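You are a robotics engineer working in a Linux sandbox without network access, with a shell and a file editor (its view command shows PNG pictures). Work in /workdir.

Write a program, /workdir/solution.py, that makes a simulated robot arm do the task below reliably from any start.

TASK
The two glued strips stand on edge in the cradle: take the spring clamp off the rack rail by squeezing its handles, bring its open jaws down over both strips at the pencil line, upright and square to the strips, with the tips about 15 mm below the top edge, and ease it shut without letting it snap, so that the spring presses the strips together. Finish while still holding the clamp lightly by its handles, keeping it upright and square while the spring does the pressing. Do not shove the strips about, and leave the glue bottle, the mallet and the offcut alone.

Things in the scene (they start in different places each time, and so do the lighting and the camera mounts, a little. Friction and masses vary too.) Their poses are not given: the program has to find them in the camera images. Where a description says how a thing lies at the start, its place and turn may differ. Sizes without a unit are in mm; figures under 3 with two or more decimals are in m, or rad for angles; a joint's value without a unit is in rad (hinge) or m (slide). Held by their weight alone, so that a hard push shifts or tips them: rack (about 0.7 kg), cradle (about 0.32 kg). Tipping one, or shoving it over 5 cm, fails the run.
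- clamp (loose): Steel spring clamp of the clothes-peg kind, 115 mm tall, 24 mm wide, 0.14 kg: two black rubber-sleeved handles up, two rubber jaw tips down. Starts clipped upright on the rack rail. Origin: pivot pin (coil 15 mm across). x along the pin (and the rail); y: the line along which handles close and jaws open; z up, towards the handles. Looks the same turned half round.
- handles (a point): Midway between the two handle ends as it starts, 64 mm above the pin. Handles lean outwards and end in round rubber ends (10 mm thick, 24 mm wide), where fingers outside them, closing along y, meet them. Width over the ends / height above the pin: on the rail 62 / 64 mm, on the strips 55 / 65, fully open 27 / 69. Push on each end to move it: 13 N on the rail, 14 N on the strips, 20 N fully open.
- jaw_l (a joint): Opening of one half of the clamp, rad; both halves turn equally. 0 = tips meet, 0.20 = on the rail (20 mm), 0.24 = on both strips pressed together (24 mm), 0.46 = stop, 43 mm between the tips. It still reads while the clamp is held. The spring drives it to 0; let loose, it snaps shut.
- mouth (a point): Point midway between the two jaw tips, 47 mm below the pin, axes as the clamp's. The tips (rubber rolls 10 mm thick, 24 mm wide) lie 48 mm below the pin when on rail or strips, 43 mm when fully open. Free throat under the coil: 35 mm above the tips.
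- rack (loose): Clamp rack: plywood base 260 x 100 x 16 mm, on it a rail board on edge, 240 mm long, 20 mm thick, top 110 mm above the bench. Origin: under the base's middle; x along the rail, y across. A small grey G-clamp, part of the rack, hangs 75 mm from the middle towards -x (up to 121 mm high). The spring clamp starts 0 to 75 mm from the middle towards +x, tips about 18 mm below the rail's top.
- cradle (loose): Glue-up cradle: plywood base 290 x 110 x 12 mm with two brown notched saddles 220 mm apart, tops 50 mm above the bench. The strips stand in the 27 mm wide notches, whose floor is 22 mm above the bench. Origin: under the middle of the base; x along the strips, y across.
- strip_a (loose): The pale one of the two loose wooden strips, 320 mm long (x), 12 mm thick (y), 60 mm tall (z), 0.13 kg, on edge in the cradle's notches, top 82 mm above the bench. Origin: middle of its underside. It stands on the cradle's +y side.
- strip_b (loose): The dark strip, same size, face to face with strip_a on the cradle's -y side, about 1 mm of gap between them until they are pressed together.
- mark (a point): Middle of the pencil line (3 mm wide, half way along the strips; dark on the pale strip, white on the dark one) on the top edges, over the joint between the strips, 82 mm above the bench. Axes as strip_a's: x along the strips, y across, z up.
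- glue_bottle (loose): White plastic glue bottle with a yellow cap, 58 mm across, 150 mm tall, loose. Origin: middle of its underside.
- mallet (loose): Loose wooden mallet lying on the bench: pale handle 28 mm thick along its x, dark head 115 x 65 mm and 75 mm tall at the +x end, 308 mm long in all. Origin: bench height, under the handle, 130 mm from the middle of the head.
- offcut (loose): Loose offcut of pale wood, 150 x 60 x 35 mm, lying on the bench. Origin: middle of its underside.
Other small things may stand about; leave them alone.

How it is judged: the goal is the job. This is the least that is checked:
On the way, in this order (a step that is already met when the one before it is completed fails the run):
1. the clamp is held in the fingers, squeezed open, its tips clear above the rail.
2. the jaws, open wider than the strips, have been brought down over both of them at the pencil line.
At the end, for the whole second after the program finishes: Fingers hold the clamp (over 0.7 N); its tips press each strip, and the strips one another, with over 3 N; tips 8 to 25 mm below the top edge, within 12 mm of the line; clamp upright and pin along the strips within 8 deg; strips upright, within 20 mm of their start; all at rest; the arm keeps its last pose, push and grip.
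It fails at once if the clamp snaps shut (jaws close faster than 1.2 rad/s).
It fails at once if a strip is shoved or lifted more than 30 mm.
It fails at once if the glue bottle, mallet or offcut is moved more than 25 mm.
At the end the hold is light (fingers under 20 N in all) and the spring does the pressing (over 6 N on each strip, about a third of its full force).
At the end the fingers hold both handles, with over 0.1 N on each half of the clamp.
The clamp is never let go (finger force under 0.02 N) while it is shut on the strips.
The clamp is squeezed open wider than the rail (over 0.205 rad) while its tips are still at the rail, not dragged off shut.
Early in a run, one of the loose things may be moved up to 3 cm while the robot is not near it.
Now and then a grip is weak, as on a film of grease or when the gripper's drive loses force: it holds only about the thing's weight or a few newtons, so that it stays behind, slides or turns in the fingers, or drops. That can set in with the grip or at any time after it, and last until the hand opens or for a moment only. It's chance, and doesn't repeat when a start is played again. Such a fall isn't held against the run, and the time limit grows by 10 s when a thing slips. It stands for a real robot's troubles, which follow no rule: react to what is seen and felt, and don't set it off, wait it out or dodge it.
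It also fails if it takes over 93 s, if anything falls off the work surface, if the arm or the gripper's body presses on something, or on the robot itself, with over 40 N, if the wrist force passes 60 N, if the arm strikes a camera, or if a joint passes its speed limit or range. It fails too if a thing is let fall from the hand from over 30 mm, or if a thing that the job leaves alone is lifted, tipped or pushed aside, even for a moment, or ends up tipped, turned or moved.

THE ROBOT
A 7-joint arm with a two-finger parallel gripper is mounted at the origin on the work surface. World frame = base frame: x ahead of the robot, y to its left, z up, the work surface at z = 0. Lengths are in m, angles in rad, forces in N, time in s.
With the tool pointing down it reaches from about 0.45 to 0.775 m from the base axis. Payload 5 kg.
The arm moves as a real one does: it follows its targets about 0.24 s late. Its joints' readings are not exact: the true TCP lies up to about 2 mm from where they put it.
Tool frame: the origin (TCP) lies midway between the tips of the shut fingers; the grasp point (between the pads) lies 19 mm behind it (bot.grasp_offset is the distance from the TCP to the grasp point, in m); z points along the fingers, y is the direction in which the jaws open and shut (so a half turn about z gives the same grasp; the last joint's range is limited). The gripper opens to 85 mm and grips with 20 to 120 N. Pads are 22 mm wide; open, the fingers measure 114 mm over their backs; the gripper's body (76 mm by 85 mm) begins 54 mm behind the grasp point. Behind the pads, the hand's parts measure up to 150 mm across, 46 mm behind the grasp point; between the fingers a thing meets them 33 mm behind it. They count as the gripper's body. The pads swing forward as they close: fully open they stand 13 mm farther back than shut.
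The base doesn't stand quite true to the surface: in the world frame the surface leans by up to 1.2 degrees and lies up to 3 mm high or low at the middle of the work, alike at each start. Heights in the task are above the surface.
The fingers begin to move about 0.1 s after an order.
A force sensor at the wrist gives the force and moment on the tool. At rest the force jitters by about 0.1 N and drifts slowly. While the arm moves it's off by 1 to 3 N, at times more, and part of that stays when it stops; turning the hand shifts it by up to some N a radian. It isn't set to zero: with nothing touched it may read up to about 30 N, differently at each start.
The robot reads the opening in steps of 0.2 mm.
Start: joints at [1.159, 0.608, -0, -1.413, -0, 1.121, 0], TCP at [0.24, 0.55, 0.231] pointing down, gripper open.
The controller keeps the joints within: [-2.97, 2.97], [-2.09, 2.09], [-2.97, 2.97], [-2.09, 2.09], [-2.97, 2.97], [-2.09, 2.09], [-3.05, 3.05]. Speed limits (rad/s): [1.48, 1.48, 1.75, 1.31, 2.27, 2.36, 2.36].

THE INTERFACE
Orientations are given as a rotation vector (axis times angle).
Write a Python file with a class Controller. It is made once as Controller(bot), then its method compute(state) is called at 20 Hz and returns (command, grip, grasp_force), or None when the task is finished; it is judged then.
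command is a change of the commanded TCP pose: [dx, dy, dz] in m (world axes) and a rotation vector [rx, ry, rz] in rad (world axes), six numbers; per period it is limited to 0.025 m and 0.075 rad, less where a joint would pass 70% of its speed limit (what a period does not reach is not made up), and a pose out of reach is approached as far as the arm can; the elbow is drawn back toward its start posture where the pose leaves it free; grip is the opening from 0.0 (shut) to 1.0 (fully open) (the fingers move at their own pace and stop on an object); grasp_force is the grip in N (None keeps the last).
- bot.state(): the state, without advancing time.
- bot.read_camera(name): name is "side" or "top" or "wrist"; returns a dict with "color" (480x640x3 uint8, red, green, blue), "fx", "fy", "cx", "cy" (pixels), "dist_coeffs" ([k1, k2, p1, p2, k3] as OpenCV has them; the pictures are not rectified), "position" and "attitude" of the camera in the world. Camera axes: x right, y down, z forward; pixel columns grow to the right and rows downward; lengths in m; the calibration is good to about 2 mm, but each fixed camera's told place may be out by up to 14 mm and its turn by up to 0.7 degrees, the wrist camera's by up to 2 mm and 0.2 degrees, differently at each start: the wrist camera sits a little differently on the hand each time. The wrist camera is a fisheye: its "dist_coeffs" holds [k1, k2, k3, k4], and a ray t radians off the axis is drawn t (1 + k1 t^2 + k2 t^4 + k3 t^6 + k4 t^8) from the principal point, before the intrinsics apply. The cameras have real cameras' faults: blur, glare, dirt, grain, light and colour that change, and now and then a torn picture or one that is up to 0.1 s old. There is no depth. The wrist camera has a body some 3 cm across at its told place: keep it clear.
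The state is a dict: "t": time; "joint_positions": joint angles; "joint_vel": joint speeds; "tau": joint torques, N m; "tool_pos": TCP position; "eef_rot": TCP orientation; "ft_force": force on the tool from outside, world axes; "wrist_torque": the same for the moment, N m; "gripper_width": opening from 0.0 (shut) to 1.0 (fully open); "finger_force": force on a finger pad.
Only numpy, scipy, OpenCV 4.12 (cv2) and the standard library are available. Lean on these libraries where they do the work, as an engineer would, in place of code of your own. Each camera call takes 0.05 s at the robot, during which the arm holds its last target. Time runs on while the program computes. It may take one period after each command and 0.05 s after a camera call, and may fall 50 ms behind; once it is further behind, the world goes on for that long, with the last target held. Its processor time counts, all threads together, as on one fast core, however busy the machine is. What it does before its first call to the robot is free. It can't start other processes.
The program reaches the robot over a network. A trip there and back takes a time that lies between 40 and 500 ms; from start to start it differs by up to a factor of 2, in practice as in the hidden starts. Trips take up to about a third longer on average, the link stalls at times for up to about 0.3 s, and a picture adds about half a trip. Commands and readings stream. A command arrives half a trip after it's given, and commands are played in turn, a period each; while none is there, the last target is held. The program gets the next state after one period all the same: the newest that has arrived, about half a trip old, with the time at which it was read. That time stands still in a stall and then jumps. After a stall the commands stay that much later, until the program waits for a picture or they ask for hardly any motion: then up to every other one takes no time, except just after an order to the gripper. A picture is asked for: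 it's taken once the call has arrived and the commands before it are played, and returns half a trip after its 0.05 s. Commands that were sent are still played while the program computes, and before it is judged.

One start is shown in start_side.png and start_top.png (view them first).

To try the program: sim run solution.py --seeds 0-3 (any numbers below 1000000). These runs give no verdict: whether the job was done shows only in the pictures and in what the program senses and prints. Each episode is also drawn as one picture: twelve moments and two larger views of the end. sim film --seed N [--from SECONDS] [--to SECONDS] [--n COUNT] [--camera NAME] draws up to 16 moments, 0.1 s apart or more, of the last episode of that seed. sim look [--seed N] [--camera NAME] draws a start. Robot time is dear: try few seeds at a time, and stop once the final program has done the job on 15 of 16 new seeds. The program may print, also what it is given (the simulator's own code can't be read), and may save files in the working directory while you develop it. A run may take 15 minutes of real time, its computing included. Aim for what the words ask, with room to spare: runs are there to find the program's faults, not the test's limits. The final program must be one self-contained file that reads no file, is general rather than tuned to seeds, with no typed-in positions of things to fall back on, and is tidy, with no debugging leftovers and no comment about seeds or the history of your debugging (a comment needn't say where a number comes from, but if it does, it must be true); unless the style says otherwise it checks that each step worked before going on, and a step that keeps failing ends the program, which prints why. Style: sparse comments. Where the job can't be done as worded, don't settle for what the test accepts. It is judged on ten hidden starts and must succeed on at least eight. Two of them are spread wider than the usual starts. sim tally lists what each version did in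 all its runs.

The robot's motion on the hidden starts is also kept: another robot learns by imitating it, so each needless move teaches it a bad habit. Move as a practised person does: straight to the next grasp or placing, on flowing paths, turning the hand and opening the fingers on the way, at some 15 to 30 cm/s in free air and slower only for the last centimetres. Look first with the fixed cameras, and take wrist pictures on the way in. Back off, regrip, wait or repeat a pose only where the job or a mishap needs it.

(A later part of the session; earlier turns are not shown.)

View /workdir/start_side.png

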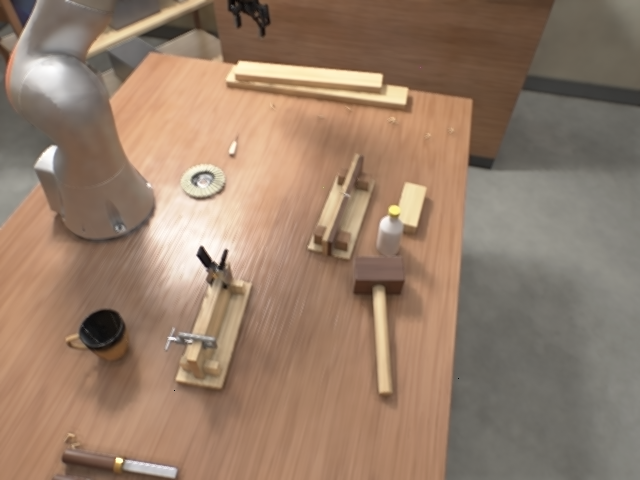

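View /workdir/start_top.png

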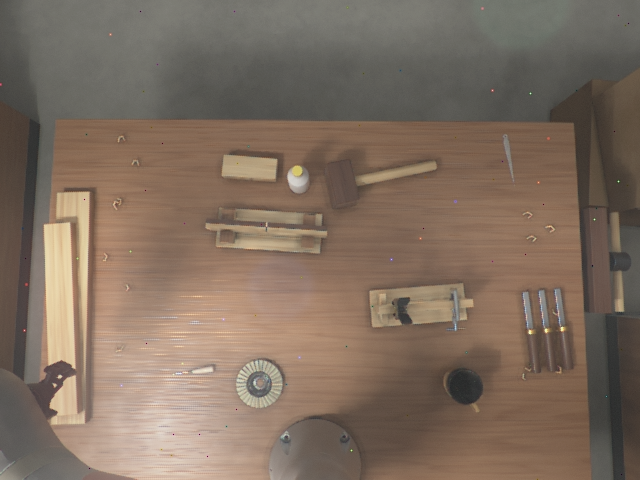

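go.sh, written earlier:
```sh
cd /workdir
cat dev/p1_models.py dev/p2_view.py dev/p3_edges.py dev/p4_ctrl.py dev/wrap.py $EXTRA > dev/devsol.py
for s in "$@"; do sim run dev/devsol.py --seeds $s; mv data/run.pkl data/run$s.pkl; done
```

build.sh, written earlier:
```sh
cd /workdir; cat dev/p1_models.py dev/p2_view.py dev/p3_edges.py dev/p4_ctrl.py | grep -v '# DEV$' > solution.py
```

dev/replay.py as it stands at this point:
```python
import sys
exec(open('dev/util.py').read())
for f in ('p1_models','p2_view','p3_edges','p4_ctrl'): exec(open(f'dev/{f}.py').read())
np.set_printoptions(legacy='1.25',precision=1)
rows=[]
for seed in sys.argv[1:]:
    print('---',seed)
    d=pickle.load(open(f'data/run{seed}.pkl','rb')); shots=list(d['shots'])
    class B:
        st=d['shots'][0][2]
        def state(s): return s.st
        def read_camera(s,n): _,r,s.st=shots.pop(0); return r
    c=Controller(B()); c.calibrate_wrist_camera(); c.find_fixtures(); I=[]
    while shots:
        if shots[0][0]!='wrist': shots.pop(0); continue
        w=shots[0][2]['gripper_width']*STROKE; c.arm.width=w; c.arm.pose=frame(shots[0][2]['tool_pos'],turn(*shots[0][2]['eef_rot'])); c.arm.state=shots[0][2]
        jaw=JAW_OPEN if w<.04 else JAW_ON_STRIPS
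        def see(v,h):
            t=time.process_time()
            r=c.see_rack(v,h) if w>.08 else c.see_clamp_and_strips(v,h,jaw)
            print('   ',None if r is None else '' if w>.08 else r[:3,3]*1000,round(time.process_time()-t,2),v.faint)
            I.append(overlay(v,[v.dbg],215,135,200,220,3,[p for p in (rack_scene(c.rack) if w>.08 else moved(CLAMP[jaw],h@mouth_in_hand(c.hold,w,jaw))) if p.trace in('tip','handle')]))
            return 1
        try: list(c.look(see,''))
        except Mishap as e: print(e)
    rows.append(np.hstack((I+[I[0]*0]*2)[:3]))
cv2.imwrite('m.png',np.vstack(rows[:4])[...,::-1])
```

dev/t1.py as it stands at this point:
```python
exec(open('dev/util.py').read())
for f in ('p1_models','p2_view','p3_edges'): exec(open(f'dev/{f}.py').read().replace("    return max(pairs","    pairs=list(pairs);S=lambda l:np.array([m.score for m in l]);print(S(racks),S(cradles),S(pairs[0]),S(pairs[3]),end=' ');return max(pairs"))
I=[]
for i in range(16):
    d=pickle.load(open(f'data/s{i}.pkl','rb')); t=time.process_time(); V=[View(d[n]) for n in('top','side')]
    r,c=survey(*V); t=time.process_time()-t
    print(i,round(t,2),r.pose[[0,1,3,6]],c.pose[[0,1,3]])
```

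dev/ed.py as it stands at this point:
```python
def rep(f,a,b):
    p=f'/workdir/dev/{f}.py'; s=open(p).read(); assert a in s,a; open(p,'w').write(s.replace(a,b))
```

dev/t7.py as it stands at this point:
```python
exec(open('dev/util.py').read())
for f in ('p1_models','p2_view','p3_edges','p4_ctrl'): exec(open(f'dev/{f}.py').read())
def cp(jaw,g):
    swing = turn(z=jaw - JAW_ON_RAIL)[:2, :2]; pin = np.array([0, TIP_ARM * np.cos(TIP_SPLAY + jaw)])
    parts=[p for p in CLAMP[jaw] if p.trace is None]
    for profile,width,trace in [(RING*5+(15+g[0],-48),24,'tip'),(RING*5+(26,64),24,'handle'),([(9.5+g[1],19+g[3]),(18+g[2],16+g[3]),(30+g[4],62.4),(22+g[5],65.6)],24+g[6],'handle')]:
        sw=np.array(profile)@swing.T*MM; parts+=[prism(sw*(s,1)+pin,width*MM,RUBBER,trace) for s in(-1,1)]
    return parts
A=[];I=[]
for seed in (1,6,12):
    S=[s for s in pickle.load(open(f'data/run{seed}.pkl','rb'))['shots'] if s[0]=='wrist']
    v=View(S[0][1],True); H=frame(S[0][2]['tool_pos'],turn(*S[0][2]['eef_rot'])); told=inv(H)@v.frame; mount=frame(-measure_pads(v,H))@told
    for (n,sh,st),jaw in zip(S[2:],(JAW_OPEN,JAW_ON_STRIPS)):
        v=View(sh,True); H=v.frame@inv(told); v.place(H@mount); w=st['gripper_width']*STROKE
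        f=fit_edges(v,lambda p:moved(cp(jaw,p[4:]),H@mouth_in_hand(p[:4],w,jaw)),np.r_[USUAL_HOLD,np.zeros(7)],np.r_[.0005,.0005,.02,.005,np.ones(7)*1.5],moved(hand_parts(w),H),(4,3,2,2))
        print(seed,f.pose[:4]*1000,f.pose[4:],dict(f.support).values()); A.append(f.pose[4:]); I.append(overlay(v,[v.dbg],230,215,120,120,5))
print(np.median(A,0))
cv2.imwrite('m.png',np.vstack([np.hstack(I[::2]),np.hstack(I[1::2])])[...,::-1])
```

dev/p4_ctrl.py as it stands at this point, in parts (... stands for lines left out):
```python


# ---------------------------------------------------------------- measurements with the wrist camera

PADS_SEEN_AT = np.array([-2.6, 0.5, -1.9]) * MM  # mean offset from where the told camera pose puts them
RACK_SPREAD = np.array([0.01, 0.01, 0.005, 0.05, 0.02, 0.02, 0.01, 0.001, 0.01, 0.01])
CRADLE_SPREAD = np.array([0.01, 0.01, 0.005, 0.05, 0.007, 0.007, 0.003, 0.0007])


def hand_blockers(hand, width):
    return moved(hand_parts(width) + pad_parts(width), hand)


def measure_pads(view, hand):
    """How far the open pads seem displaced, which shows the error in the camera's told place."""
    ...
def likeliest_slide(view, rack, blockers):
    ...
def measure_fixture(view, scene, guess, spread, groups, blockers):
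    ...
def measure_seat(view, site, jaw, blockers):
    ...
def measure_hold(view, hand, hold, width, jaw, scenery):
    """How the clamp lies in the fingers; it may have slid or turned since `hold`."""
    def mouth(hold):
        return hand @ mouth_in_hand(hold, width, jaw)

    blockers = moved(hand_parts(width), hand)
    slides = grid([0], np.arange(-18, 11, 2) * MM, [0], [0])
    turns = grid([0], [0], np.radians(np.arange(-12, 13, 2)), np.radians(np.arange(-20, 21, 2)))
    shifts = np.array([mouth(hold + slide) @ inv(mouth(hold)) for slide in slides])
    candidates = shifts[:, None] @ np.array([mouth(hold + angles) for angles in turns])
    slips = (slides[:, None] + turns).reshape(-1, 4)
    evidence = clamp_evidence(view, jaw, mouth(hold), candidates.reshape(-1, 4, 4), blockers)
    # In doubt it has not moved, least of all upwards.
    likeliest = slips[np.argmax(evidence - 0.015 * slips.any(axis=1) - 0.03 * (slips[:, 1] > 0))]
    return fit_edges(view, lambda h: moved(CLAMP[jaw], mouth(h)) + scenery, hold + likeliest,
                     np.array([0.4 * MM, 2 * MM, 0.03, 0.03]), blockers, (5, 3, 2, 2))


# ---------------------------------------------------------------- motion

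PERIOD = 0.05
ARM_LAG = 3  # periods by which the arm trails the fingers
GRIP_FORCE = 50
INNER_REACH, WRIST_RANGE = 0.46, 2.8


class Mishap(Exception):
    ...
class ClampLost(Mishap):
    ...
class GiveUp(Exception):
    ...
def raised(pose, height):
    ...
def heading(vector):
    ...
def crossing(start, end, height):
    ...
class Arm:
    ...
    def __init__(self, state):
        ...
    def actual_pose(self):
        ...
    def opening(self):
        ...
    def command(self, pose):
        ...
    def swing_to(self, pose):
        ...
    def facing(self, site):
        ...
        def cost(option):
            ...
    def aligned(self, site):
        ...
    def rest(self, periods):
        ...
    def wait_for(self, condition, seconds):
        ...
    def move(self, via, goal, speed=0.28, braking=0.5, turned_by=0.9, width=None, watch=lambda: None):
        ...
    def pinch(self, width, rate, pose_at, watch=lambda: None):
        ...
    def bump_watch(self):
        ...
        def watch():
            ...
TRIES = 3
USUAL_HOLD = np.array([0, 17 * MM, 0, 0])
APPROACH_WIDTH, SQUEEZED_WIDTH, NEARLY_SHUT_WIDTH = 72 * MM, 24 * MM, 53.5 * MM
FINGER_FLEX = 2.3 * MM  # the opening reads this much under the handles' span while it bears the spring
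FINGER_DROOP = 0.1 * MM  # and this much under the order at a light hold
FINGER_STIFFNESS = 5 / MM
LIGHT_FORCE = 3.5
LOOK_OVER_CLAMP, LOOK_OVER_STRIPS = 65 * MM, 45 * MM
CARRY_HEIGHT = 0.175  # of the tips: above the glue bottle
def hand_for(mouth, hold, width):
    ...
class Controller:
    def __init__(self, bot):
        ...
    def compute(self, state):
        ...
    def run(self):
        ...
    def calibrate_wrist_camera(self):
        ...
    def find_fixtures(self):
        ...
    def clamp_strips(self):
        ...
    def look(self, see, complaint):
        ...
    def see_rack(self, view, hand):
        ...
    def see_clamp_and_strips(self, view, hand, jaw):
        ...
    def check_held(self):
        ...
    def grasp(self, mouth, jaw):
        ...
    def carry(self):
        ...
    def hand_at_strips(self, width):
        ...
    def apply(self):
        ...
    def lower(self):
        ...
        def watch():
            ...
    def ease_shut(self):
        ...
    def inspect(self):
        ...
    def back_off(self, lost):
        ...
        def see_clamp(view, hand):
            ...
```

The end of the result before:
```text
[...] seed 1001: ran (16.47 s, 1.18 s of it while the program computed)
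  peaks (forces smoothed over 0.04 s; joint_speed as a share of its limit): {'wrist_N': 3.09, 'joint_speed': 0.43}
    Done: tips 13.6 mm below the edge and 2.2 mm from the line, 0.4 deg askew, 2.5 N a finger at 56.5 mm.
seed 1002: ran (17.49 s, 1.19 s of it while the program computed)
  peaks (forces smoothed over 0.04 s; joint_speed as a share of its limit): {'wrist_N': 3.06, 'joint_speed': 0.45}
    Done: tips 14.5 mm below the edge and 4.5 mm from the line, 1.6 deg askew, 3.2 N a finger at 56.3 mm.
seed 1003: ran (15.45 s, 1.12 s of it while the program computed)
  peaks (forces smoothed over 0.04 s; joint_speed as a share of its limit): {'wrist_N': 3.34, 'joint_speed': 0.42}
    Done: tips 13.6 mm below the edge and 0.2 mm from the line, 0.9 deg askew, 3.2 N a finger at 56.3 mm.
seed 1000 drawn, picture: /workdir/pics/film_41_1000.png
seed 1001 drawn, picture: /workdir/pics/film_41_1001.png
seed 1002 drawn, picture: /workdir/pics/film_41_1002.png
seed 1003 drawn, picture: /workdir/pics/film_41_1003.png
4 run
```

```bash
cd /workdir; sim run solution.py --seeds 1004-1009 | grep -v printed
```

View /workdir/pics/film_41_1002.png

```text
seed 1004: ran (16.18 s, 1.08 s of it while the program computed)
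  peaks (forces smoothed over 0.04 s; joint_speed as a share of its limit): {'wrist_N': 3.11, 'joint_speed': 0.35}
    Done: tips 14.3 mm below the edge and 0.1 mm from the line, 1.2 deg askew, 2.7 N a finger at 56.3 mm.
seed 1005: ran (16.01 s, 1.14 s of it while the program computed)
  peaks (forces smoothed over 0.04 s; joint_speed as a share of its limit): {'wrist_N': 2.92, 'joint_speed': 0.42}
    Done: tips 15.1 mm below the edge and 0.8 mm from the line, 0.5 deg askew, 2.6 N a finger at 56.3 mm.
seed 1006: ran (16.63 s, 1.17 s of it while the program computed)
  peaks (forces smoothed over 0.04 s; joint_speed as a share of its limit): {'wrist_N': 3.15, 'joint_speed': 0.38}
    Done: tips 19.2 mm below the edge and 3.8 mm from the line, 1.1 deg askew, 2.8 N a finger at 56.3 mm.
seed 1007: ran (17.94 s, 1.1 s of it while the program computed)
  peaks (forces smoothed over 0.04 s; joint_speed as a share of its limit): {'wrist_N': 3.4, 'joint_speed': 0.36}
    Done: tips 14.8 mm below the edge and 0.2 mm from the line, 0.1 deg askew, 2.8 N a finger at 56.3 mm.
seed 1008: ran (17.68 s, 1.18 s of it while the program computed)
  peaks (forces smoothed over 0.04 s; joint_speed as a share of its limit): {'wrist_N': 3.1, 'joint_speed': 0.52}
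    Done: tips 13.1 mm below the edge and 1.7 mm from the line, 0.5 deg askew, 3.2 N a finger at 56.3 mm.
seed 1009: ran (16.37 s, 1.18 s of it while the program computed)
  peaks (forces smoothed over 0.04 s; joint_speed as a share of its limit): {'wrist_N': 3.25, 'joint_speed': 0.35}
    Done: tips 15.0 mm below the edge and 1.6 mm from the line, 0.8 deg askew, 2.8 N a finger at 56.3 mm.
seed 1004 drawn, picture: /workdir/pics/film_47_1004.png
seed 1005 drawn, picture: /workdir/pics/film_47_1005.png
seed 1006 drawn, picture: /workdir/pics/film_47_1006.png
seed 1007 drawn, picture: /workdir/pics/film_47_1007.png
seed 1008 drawn, picture: /workdir/pics/film_47_1008.png
seed 1009 drawn, picture: /workdir/pics/film_47_1009.png
6 run
```

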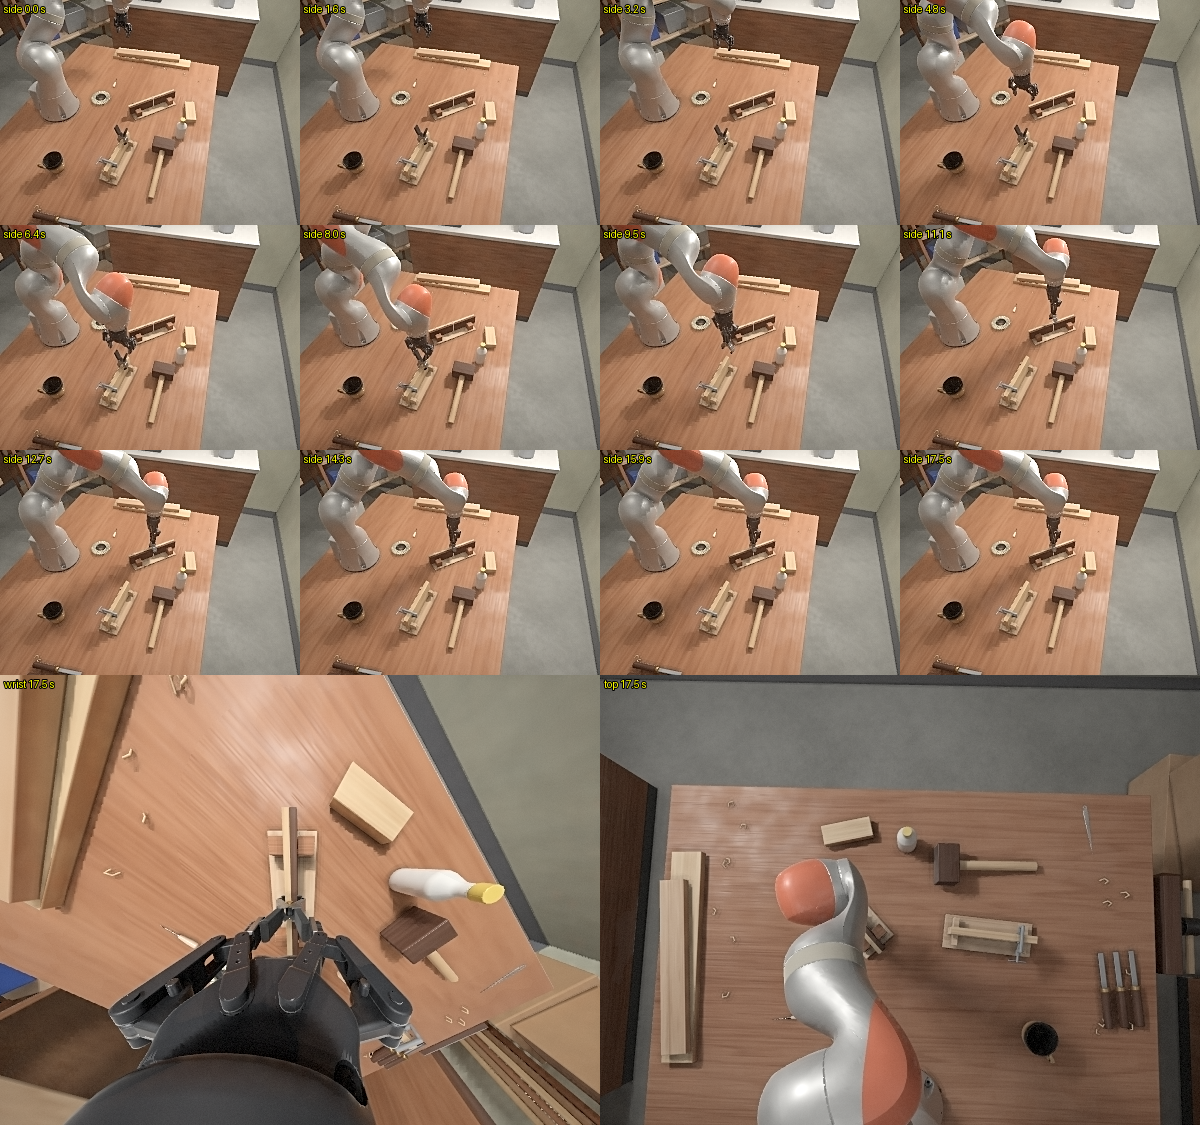

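```bash
cd /workdir; sed -i 's/215,135,200,220,3/225,205,150,140,4/' dev/replay.py; bash dev/go.sh 1002 1006 | grep -E "hold|fit|Done"; python3 dev/replay.py 1002 1006 >/dev/null
```

View /workdir/m.png

```text
      fit [ 502.63 -245.88   -3.13 1479.37  -13.76  -19.98   59.63    0.29   -2.93    4.72] {'base': 1.0, 'board': 0.92, 'end': 0.94, 'handle': 0.91, 'tip': 1.0}
      hold [-0.07 16.46 -1.24 -9.15] {'handle': 0.77, 'tip': 1.0}
      fit [566.61 174.81  -5.36 753.87 -13.58 -21.82  -0.47   0.04] {'base': 0.97, 'board': 0.95, 'end': 1.0, 'line': 1.0}
      hold [-0.21 15.65 12.89 16.89] {'handle': 0.7, 'tip': 0.6}
      fit [566.96 175.29  -6.88 754.74 -13.9  -23.64   0.52   0.2 ] {'base': 1.0, 'board': 0.91, 'end': 1.0}
    Done: tips 14.4 mm below the edge and 4.6 mm from the line, 1.6 deg askew, 3.2 N a finger at 56.3 mm.
      fit [ 439.   -186.56   -5.33 1357.21   -4.63  -22.77   65.3     0.17    0.12    3.7 ] {'base': 1.0, 'board': 0.88, 'end': 0.92, 'handle': 0.89, 'tip': 1.0}
      hold [-0.16 16.93 -4.99 -4.14] {'handle': 0.62, 'tip': 1.0}
      fit [ 488.17  202.67   -8.08 1239.04   -4.1   -25.3    -0.07    0.21] {'base': 1.0, 'board': 0.89, 'end': 0.92, 'line': 1.0}
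      hold [-0.64 10.88 -4.49 23.66] {'handle': 0.62, 'tip': 0.0}
      fit [ 488.16  202.97   -9.86 1238.44   -4.76  -26.84    0.76    0.4 ] {'base': 1.0, 'board': 0.96, 'end': 1.0}
    Done: tips 19.4 mm below the edge and 4.7 mm from the line, 1.6 deg askew, 2.8 N a finger at 56.3 mm.
```

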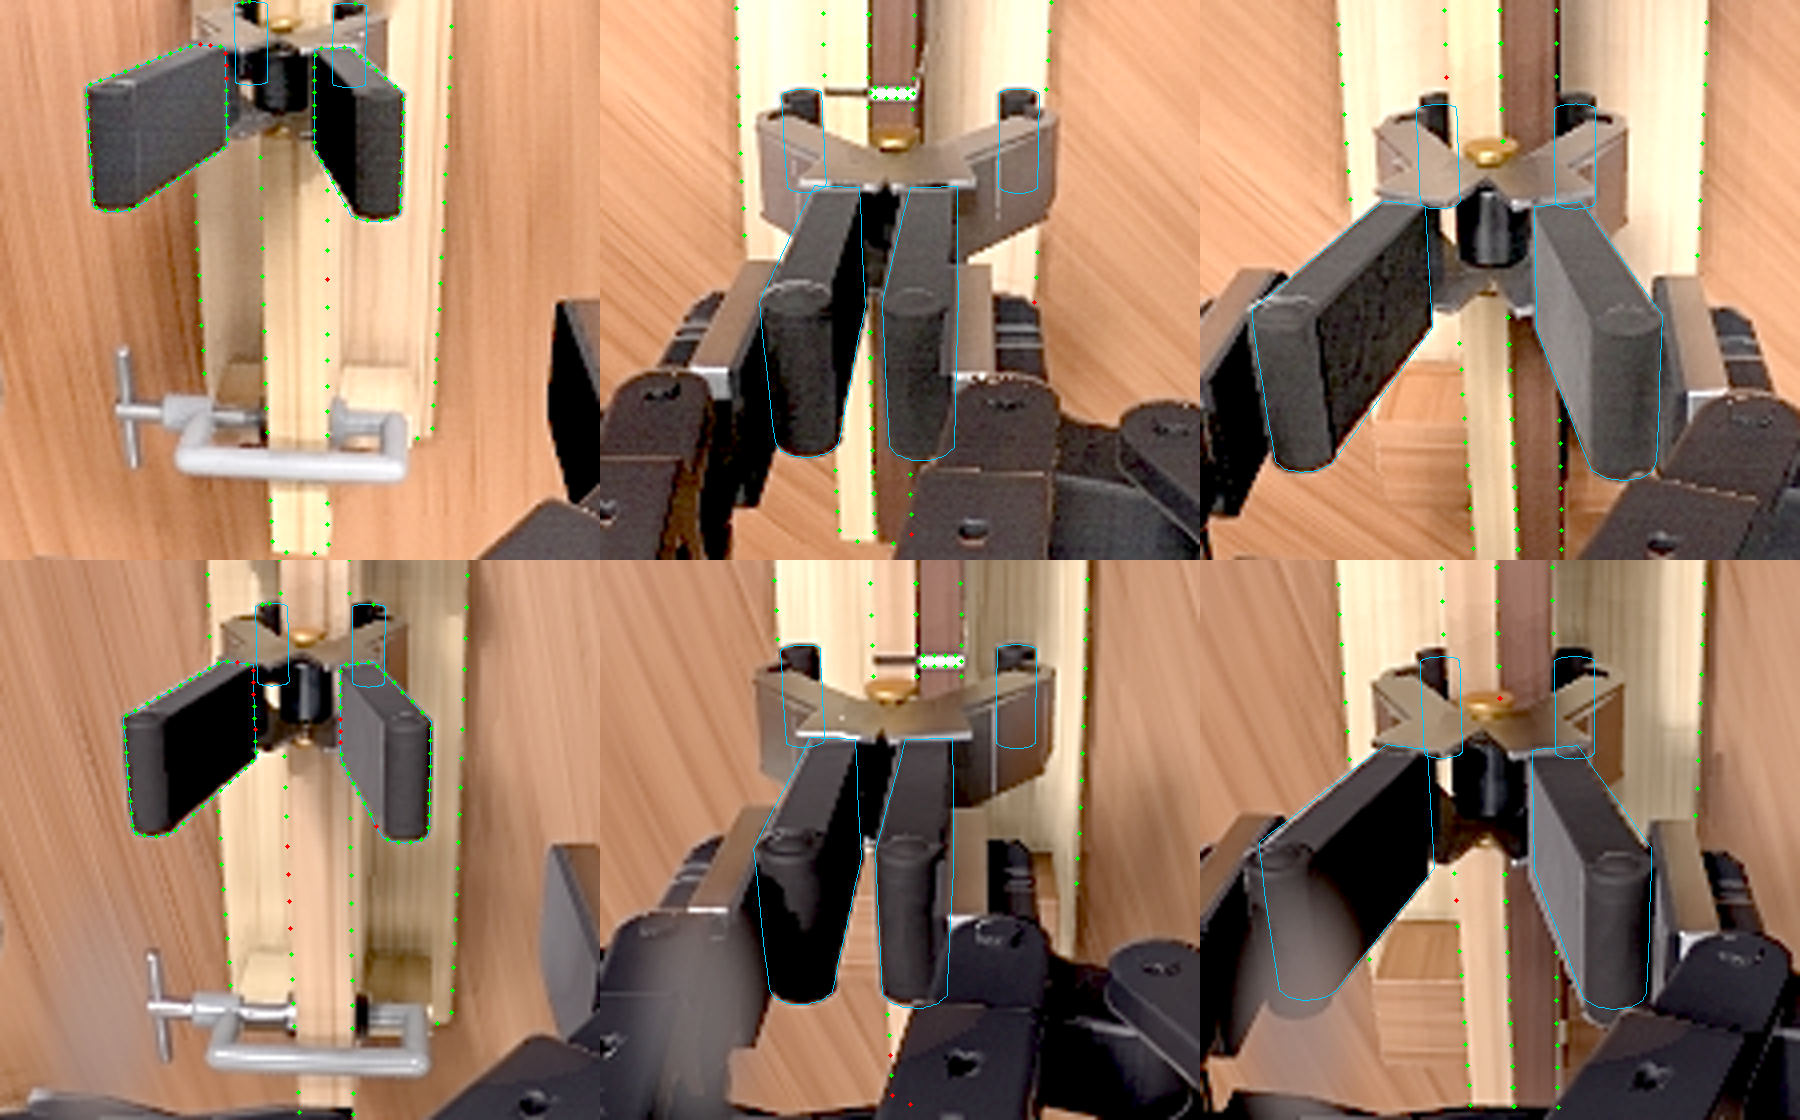

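```bash
cd /workdir; cat > dev/t10.py <<'E'
import sys,io,contextlib
exec(open('dev/util.py').read())
for f in ('p1_models','p2_view','p3_edges','p4_ctrl'): exec(open(f'dev/{f}.py').read())
OFF=np.array([[0,0,0,0],[0,.004,0,0],[0,.008,0,0],[0,.013,0,0],[0,.007,.11,0],[0,.005,-.11,.05],[0,0,0,.15]])
def f(seed):
    S=pickle.load(open(f'data/run{seed}.pkl','rb'))['shots']; shots=list(S); out=[]
    class B:
        st=S[0][2]
        def state(s): return s.st
        def read_camera(s,n): _,r,s.st=shots.pop(0); return r
    with contextlib.redirect_stdout(io.StringIO()):
        c=Controller(B()); c.calibrate_wrist_camera(); c.find_fixtures(); c.cradle[BENCH_LEVEL]=(-.005,-.006,-.02)
        for (n,sh,st),jaw in zip(S[-2:],(JAW_OPEN,JAW_ON_STRIPS)):
            v=View(sh,True); h=v.frame@inv(c.told_mount); v.place(h@c.mount); c.arm.state=st; w=c.arm.width=st['gripper_width']*STROKE
            if jaw==JAW_OPEN: c.see_clamp_and_strips(v,h,jaw)
            sc=[p._replace(trace=None) for p in cradle_scene(c.cradle)]
            out.append(np.round([1000*np.linalg.norm((mouth_in_hand(measure_hold(v,h,USUAL_HOLD+o,w,jaw,sc).pose,w,jaw)-mouth_in_hand(USUAL_HOLD,w,jaw))[:3,3]) for o in OFF],1))
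    return seed,*out
from multiprocessing import Pool
R=Pool(4).map(f,[1,6,12,20,21,22,23,24,25,26,27,29,31,1002,1006])
for r in R:
    if max(r[1].max(),r[2].max())>3: print(*r)
print('mean',np.mean([r[1] for r in R],0),np.mean([r[2] for r in R],0))
E
python3 dev/t10.py; python3 - <<'E'
exec(open('/workdir/dev/ed.py').read())
s=open('/workdir/dev/p4_ctrl.py').read()
a=s.index('    # In doubt it has'); b=s.index('\n\n# ---------------------------------------------------------------- motion')
s=s[:a]+'''    starts = [hold, *(hold + slips[np.argsort(-evidence)[:3]])]
    fits = [fit_edges(view, lambda h: moved(CLAMP[jaw], mouth(h)) + scenery, start, HOLD_SPREAD, blockers, (5, 3, 2))
            for start in starts]
    # In doubt it has not moved.
    return max(fits, key=lambda fit: 0.4 * fit.support["tip"] + fit.support["handle"] + 0.04 * (fit is fits[0]))
'''+s[b:]
s=s.replace('0.003, 0.0007])\n','0.003, 0.0007])\nHOLD_SPREAD = np.array([0.0004, 0.002, 0.03, 0.03])\n')
open('/workdir/dev/p4_ctrl.py','w').write(s)
E
echo; python3 dev/t10.py
```

```text
6 [ 1.1  1.1  1.1  1.2  1.3  1.2 51.3] [0.9 0.9 0.9 0.8 0.8 1.1 0.9]
29 [ 0.5  0.5  0.5  0.5  0.5  0.5 51. ] [3.8 2.2 2.2 2.4 2.1 3.2 3.2]
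1006 [0.7 0.7 0.7 0.9 0.8 0.8 0.7] [8.6 8.6 8.6 1.2 9.  9.8 9.5]
mean [0.83 0.83 0.86 0.85 0.88 0.98 7.61] [1.85 1.76 1.78 1.31 1.78 2.19 2.03]

29 [0.4 0.4 0.4 0.7 0.5 0.5 1. ] [3.7 3.7 3.7 1.5 3.4 2.4 1.7]
mean [0.83 0.84 0.89 0.9  0.87 0.92 0.97] [1.27 1.17 1.47 1.27 1.59 1.43 1.3 ]
```

```bash
cd /workdir; bash dev/build.sh; awk 'length>120' solution.py; sim run solution.py --seeds 2000-2007 | grep -v printed
```

```text
seed 2000: ran (19.6 s, 1.18 s of it while the program computed)
  peaks (forces smoothed over 0.04 s; joint_speed as a share of its limit): {'wrist_N': 3.19, 'joint_speed': 0.59}
    Done: tips 13.2 mm below the edge and 1.1 mm from the line, 0.3 deg askew, 2.5 N a finger at 56.5 mm.
seed 2001: ran (18.59 s, 1.38 s of it while the program computed)
  peaks (forces smoothed over 0.04 s; joint_speed as a share of its limit): {'wrist_N': 3.6, 'joint_speed': 0.45}
    Done: tips 13.8 mm below the edge and 0.9 mm from the line, 0.5 deg askew, 2.4 N a finger at 56.5 mm.
seed 2002: ran (17.52 s, 1.28 s of it while the program computed)
  peaks (forces smoothed over 0.04 s; joint_speed as a share of its limit): {'wrist_N': 2.91, 'joint_speed': 0.37}
    Done: tips 14.6 mm below the edge and 0.6 mm from the line, 0.4 deg askew, 2.6 N a finger at 56.3 mm.
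seed 2003: ran (19.12 s, 1.28 s of it while the program computed)
  peaks (forces smoothed over 0.04 s; joint_speed as a share of its limit): {'wrist_N': 3.37, 'joint_speed': 0.44}
    Done: tips 12.8 mm below the edge and 2.1 mm from the line, 0.7 deg askew, 3.0 N a finger at 56.3 mm.
seed 2004: ran (18.24 s, 1.33 s of it while the program computed)
  peaks (forces smoothed over 0.04 s; joint_speed as a share of its limit): {'wrist_N': 3.5, 'joint_speed': 0.39}
    Done: tips 13.3 mm below the edge and 0.6 mm from the line, 0.2 deg askew, 2.5 N a finger at 56.5 mm.
seed 2005: ran (16.08 s, 1.28 s of it while the program computed)
  peaks (forces smoothed over 0.04 s; joint_speed as a share of its limit): {'wrist_N': 3.36, 'joint_speed': 0.51}
    Done: tips 14.7 mm below the edge and 0.7 mm from the line, 0.6 deg askew, 2.6 N a finger at 56.5 mm.
seed 2006: ran (17.34 s, 1.23 s of it while the program computed)
  peaks (forces smoothed over 0.04 s; joint_speed as a share of its limit): {'wrist_N': 3.4, 'joint_speed': 0.39}
    Done: tips 14.1 mm below the edge and 0.3 mm from the line, 1.0 deg askew, 3.2 N a finger at 56.3 mm.
seed 2007: ran (18.73 s, 1.24 s of it while the program computed)
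  peaks (forces smoothed over 0.04 s; joint_speed as a share of its limit): {'wrist_N': 3.19, 'joint_speed': 0.44}
    Done: tips 13.7 mm below the edge and 1.4 mm from the line, 0.4 deg askew, 2.5 N a finger at 56.5 mm.
seed 2000 drawn, picture: /workdir/pics/film_57_2000.png
seed 2001 drawn, picture: /workdir/pics/film_57_2001.png
seed 2002 drawn, picture: /workdir/pics/film_57_2002.png
seed 2003 drawn, picture: /workdir/pics/film_57_2003.png
seed 2004 drawn, picture: /workdir/pics/film_57_2004.png
seed 2005 drawn, picture: /workdir/pics/film_57_2005.png
seed 2006 drawn, picture: /workdir/pics/film_57_2006.png
seed 2007 drawn, picture: /workdir/pics/film_57_2007.png
8 run
```

```bash
cd /workdir; sim run solution.py --seeds 2008-2015 | grep -v -E "printed|drawn"; python3 -c "
import cv2,glob,numpy as np
I=[cv2.imread(glob.glob(f'pics/film_*_{s}.png')[0]) for s in range(2000,2016)]
T=[np.hstack([i[0:225,70:270],i[450:675,970:1170],cv2.resize(i[790:990,245:335],(100,225))]) for i in I]
cv2.imwrite('m.png',np.vstack([np.hstack(T[k:k+4]) for k in range(0,16,4)]))"; sim tally | tail -8
```

View /workdir/m.png

```text
seed 2008: ran (18.33 s, 1.29 s of it while the program computed)
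  peaks (forces smoothed over 0.04 s; joint_speed as a share of its limit): {'wrist_N': 2.81, 'joint_speed': 0.46}
    Done: tips 11.7 mm below the edge and 1.1 mm from the line, 1.0 deg askew, 2.8 N a finger at 56.3 mm.
seed 2009: ran (18.57 s, 1.31 s of it while the program computed)
  peaks (forces smoothed over 0.04 s; joint_speed as a share of its limit): {'wrist_N': 3.27, 'joint_speed': 0.42}
    Done: tips 14.8 mm below the edge and 0.6 mm from the line, 0.4 deg askew, 2.5 N a finger at 56.5 mm.
seed 2010: ran (17.13 s, 1.23 s of it while the program computed)
  peaks (forces smoothed over 0.04 s; joint_speed as a share of its limit): {'wrist_N': 3.06, 'joint_speed': 0.39}
    Done: tips 14.5 mm below the edge and 0.9 mm from the line, 1.1 deg askew, 3.0 N a finger at 56.3 mm.
seed 2011: ran (17.87 s, 1.27 s of it while the program computed)
  peaks (forces smoothed over 0.04 s; joint_speed as a share of its limit): {'wrist_N': 3.26, 'joint_speed': 0.38}
    Done: tips 13.5 mm below the edge and 1.7 mm from the line, 0.3 deg askew, 3.0 N a finger at 56.3 mm.
seed 2012: ran (17.77 s, 1.17 s of it while the program computed)
  peaks (forces smoothed over 0.04 s; joint_speed as a share of its limit): {'wrist_N': 3.14, 'joint_speed': 0.33}
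    Done: tips 14.3 mm below the edge and 1.3 mm from the line, 0.4 deg askew, 2.5 N a finger at 56.5 mm.
seed 2013: ran (17.86 s, 1.21 s of it while the program computed)
  peaks (forces smoothed over 0.04 s; joint_speed as a share of its limit): {'wrist_N': 3.18, 'joint_speed': 0.53}
    Done: tips 12.9 mm below the edge and 1.4 mm from the line, 0.5 deg askew, 2.5 N a finger at 56.5 mm.
seed 2014: ran (16.32 s, 1.19 s of it while the program computed)
  peaks (forces smoothed over 0.04 s; joint_speed as a share of its limit): {'wrist_N': 3.17, 'joint_speed': 0.36}
    Done: tips 16.0 mm below the edge and 0.0 mm from the line, 0.8 deg askew, 2.8 N a finger at 56.3 mm.
seed 2015: ran (19.06 s, 1.27 s of it while the program computed)
  peaks (forces smoothed over 0.04 s; joint_speed as a share of its limit): {'wrist_N': 3.25, 'joint_speed': 0.43}
    Done: tips 13.3 mm below the edge and 1.1 mm from the line, 0.6 deg askew, 2.5 N a finger at 56.5 mm.
8 run
version 10, dev/devsol.py: 1 runs, on seeds 28; peak wrist force 3 N, highest fall 0 mm, largest shift of a thing to be left alone 1 mm
version 11, dev/devsol.py: 1 runs, on seeds 29; peak wrist force 3 N, highest fall 0 mm, largest shift of a thing to be left alone 1 mm
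version 12, dev/devsol.py: 1 runs, on seeds 30; peak wrist force 3 N, highest fall 0 mm, largest shift of a thing to be left alone 1 mm
version 13, dev/devsol.py: 1 runs, on seeds 31; peak wrist force 8 N, highest fall 0 mm, largest shift of a thing to be left alone 1 mm
version 14, dev/devsol.py: 1 runs, on seeds 32; peak wrist force 3 N, highest fall 0 mm, largest shift of a thing to be left alone 1 mm
version 15, solution.py: 10 runs, on seeds 1000-1009; peak wrist force 3 N, highest fall 0 mm, largest shift of a thing to be left alone 2 mm
version 16, dev/devsol.py: 2 runs, on seeds 1002,1006; peak wrist force 3 N, highest fall 0 mm, largest shift of a thing to be left alone 1 mm
version 17, solution.py as it stands: 16 runs, on seeds 2000-2015; peak wrist force 4 N, highest fall 0 mm, largest shift of a thing to be left alone 2 mm
```

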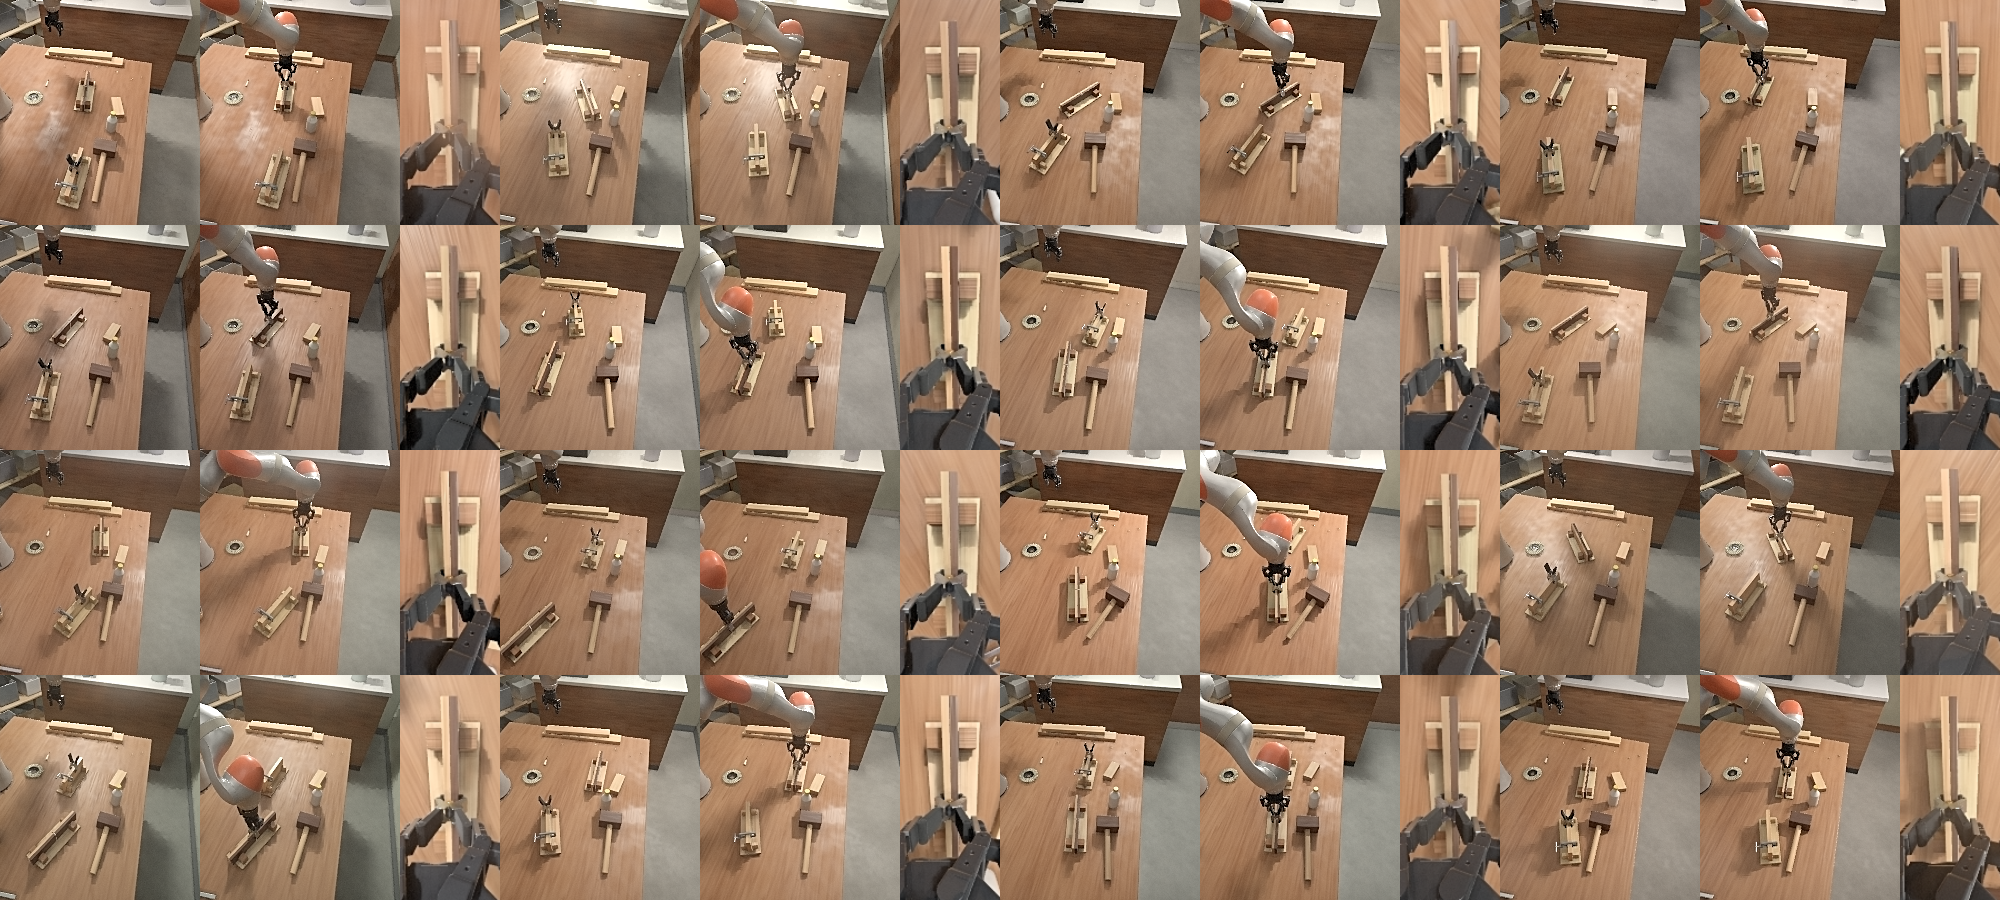

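```bash
cd /workdir; sim tally | head -9; python3 - <<'E'
import ast,re
s=open('solution.py').read(); t=ast.parse(s)
names={n.id for n in ast.walk(t) if isinstance(n,ast.Name) and isinstance(n.ctx,ast.Store)}|{n.name for n in ast.walk(t) if isinstance(n,(ast.FunctionDef,ast.ClassDef))}
print('unused:',[n for n in names if len(re.findall(rf'\b{n}\b',s))<2], 'lines',s.count('\n'))
E
grep -n -E "print\(|open\(|DEV|dbg|^import|^from" solution.py
```

```text
versions 1-5: 20 runs
version 6, dev/devsol.py: 3 runs, on seeds 1,6,12; peak wrist force 3 N, highest fall 0 mm, largest shift of a thing to be left alone 2 mm
version 7, dev/devsol.py: 4 runs, on seeds 20-23; peak wrist force 4 N, highest fall 0 mm, largest shift of a thing to be left alone 1 mm
version 8, dev/pace.py: 1 runs, on seeds 0; peak wrist force 0 N, highest fall 0 mm, largest shift of a thing to be left alone 0 mm
version 9, dev/devsol.py: 4 runs, on seeds 24-27; peak wrist force 3 N, highest fall 0 mm, largest shift of a thing to be left alone 2 mm
version 10, dev/devsol.py: 1 runs, on seeds 28; peak wrist force 3 N, highest fall 0 mm, largest shift of a thing to be left alone 1 mm
version 11, dev/devsol.py: 1 runs, on seeds 29; peak wrist force 3 N, highest fall 0 mm, largest shift of a thing to be left alone 1 mm
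version 12, dev/devsol.py: 1 runs, on seeds 30; peak wrist force 3 N, highest fall 0 mm, largest shift of a thing to be left alone 1 mm
version 13, dev/devsol.py: 1 runs, on seeds 31; peak wrist force 8 N, highest fall 0 mm, largest shift of a thing to be left alone 1 mm
unused: ['Controller', 'compute'] lines 853
2:import itertools
3:from collections import defaultdict, namedtuple
4:from functools import partial
6:import cv2
7:import numpy as np
8:from numpy.linalg import inv
9:from scipy.interpolate import BSpline
10:from scipy.ndimage import gaussian_filter1d
11:from scipy.optimize import approx_fprime
12:from scipy.spatial.transform import Rotation as Rot
661:            print(f"Stopped: {reason}.")
693:                print(f"The clamp is not in hand: {mishap}.")
791:                print(f"The clamp is not set right: {mishap}.")
835:        print(f"Done: {report}.")
```

```bash
cd /workdir; python3 - <<'E'
import pickle,numpy as np
for s in (1,6,12,20,21,22,23,24,25,26,27,1002,1006):
    L=pickle.load(open(f'data/run{s}.pkl','rb'))['log']
    w=np.array([l[0]['gripper_width']*85 for l in L]); F=np.array([l[2].T@l[0]['ft_force'] for l in L]); t=np.array([l[0]['t'] for l in L])
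    a=np.argmax(w<67); b=np.argmax(w<50); ok=np.diff(t)>.03
    print(s,'sideways N at grasp',abs(F[a:b,1]-F[a-3:a,1].mean()).max().round(1),'max opening rate mm/s',(np.diff(w)[ok]/np.diff(t)[ok]).max().round(0))
E
```

```text
1 sideways N at grasp 0.4 max opening rate mm/s 26.0
6 sideways N at grasp 0.7 max opening rate mm/s 24.0
12 sideways N at grasp 0.4 max opening rate mm/s 24.0
20 sideways N at grasp 0.9 max opening rate mm/s 24.0
21 sideways N at grasp 0.4 max opening rate mm/s 24.0
22 sideways N at grasp 0.4 max opening rate mm/s 26.0
23 sideways N at grasp 0.6 max opening rate mm/s 24.0
24 sideways N at grasp 0.5 max opening rate mm/s 24.0
25 sideways N at grasp 0.5 max opening rate mm/s 24.0
26 sideways N at grasp 0.3 max opening rate mm/s 24.0
27 sideways N at grasp 0.3 max opening rate mm/s 24.0
1002 sideways N at grasp 0.6 max opening rate mm/s 18.0
1006 sideways N at grasp 0.5 max opening rate mm/s 18.0
```

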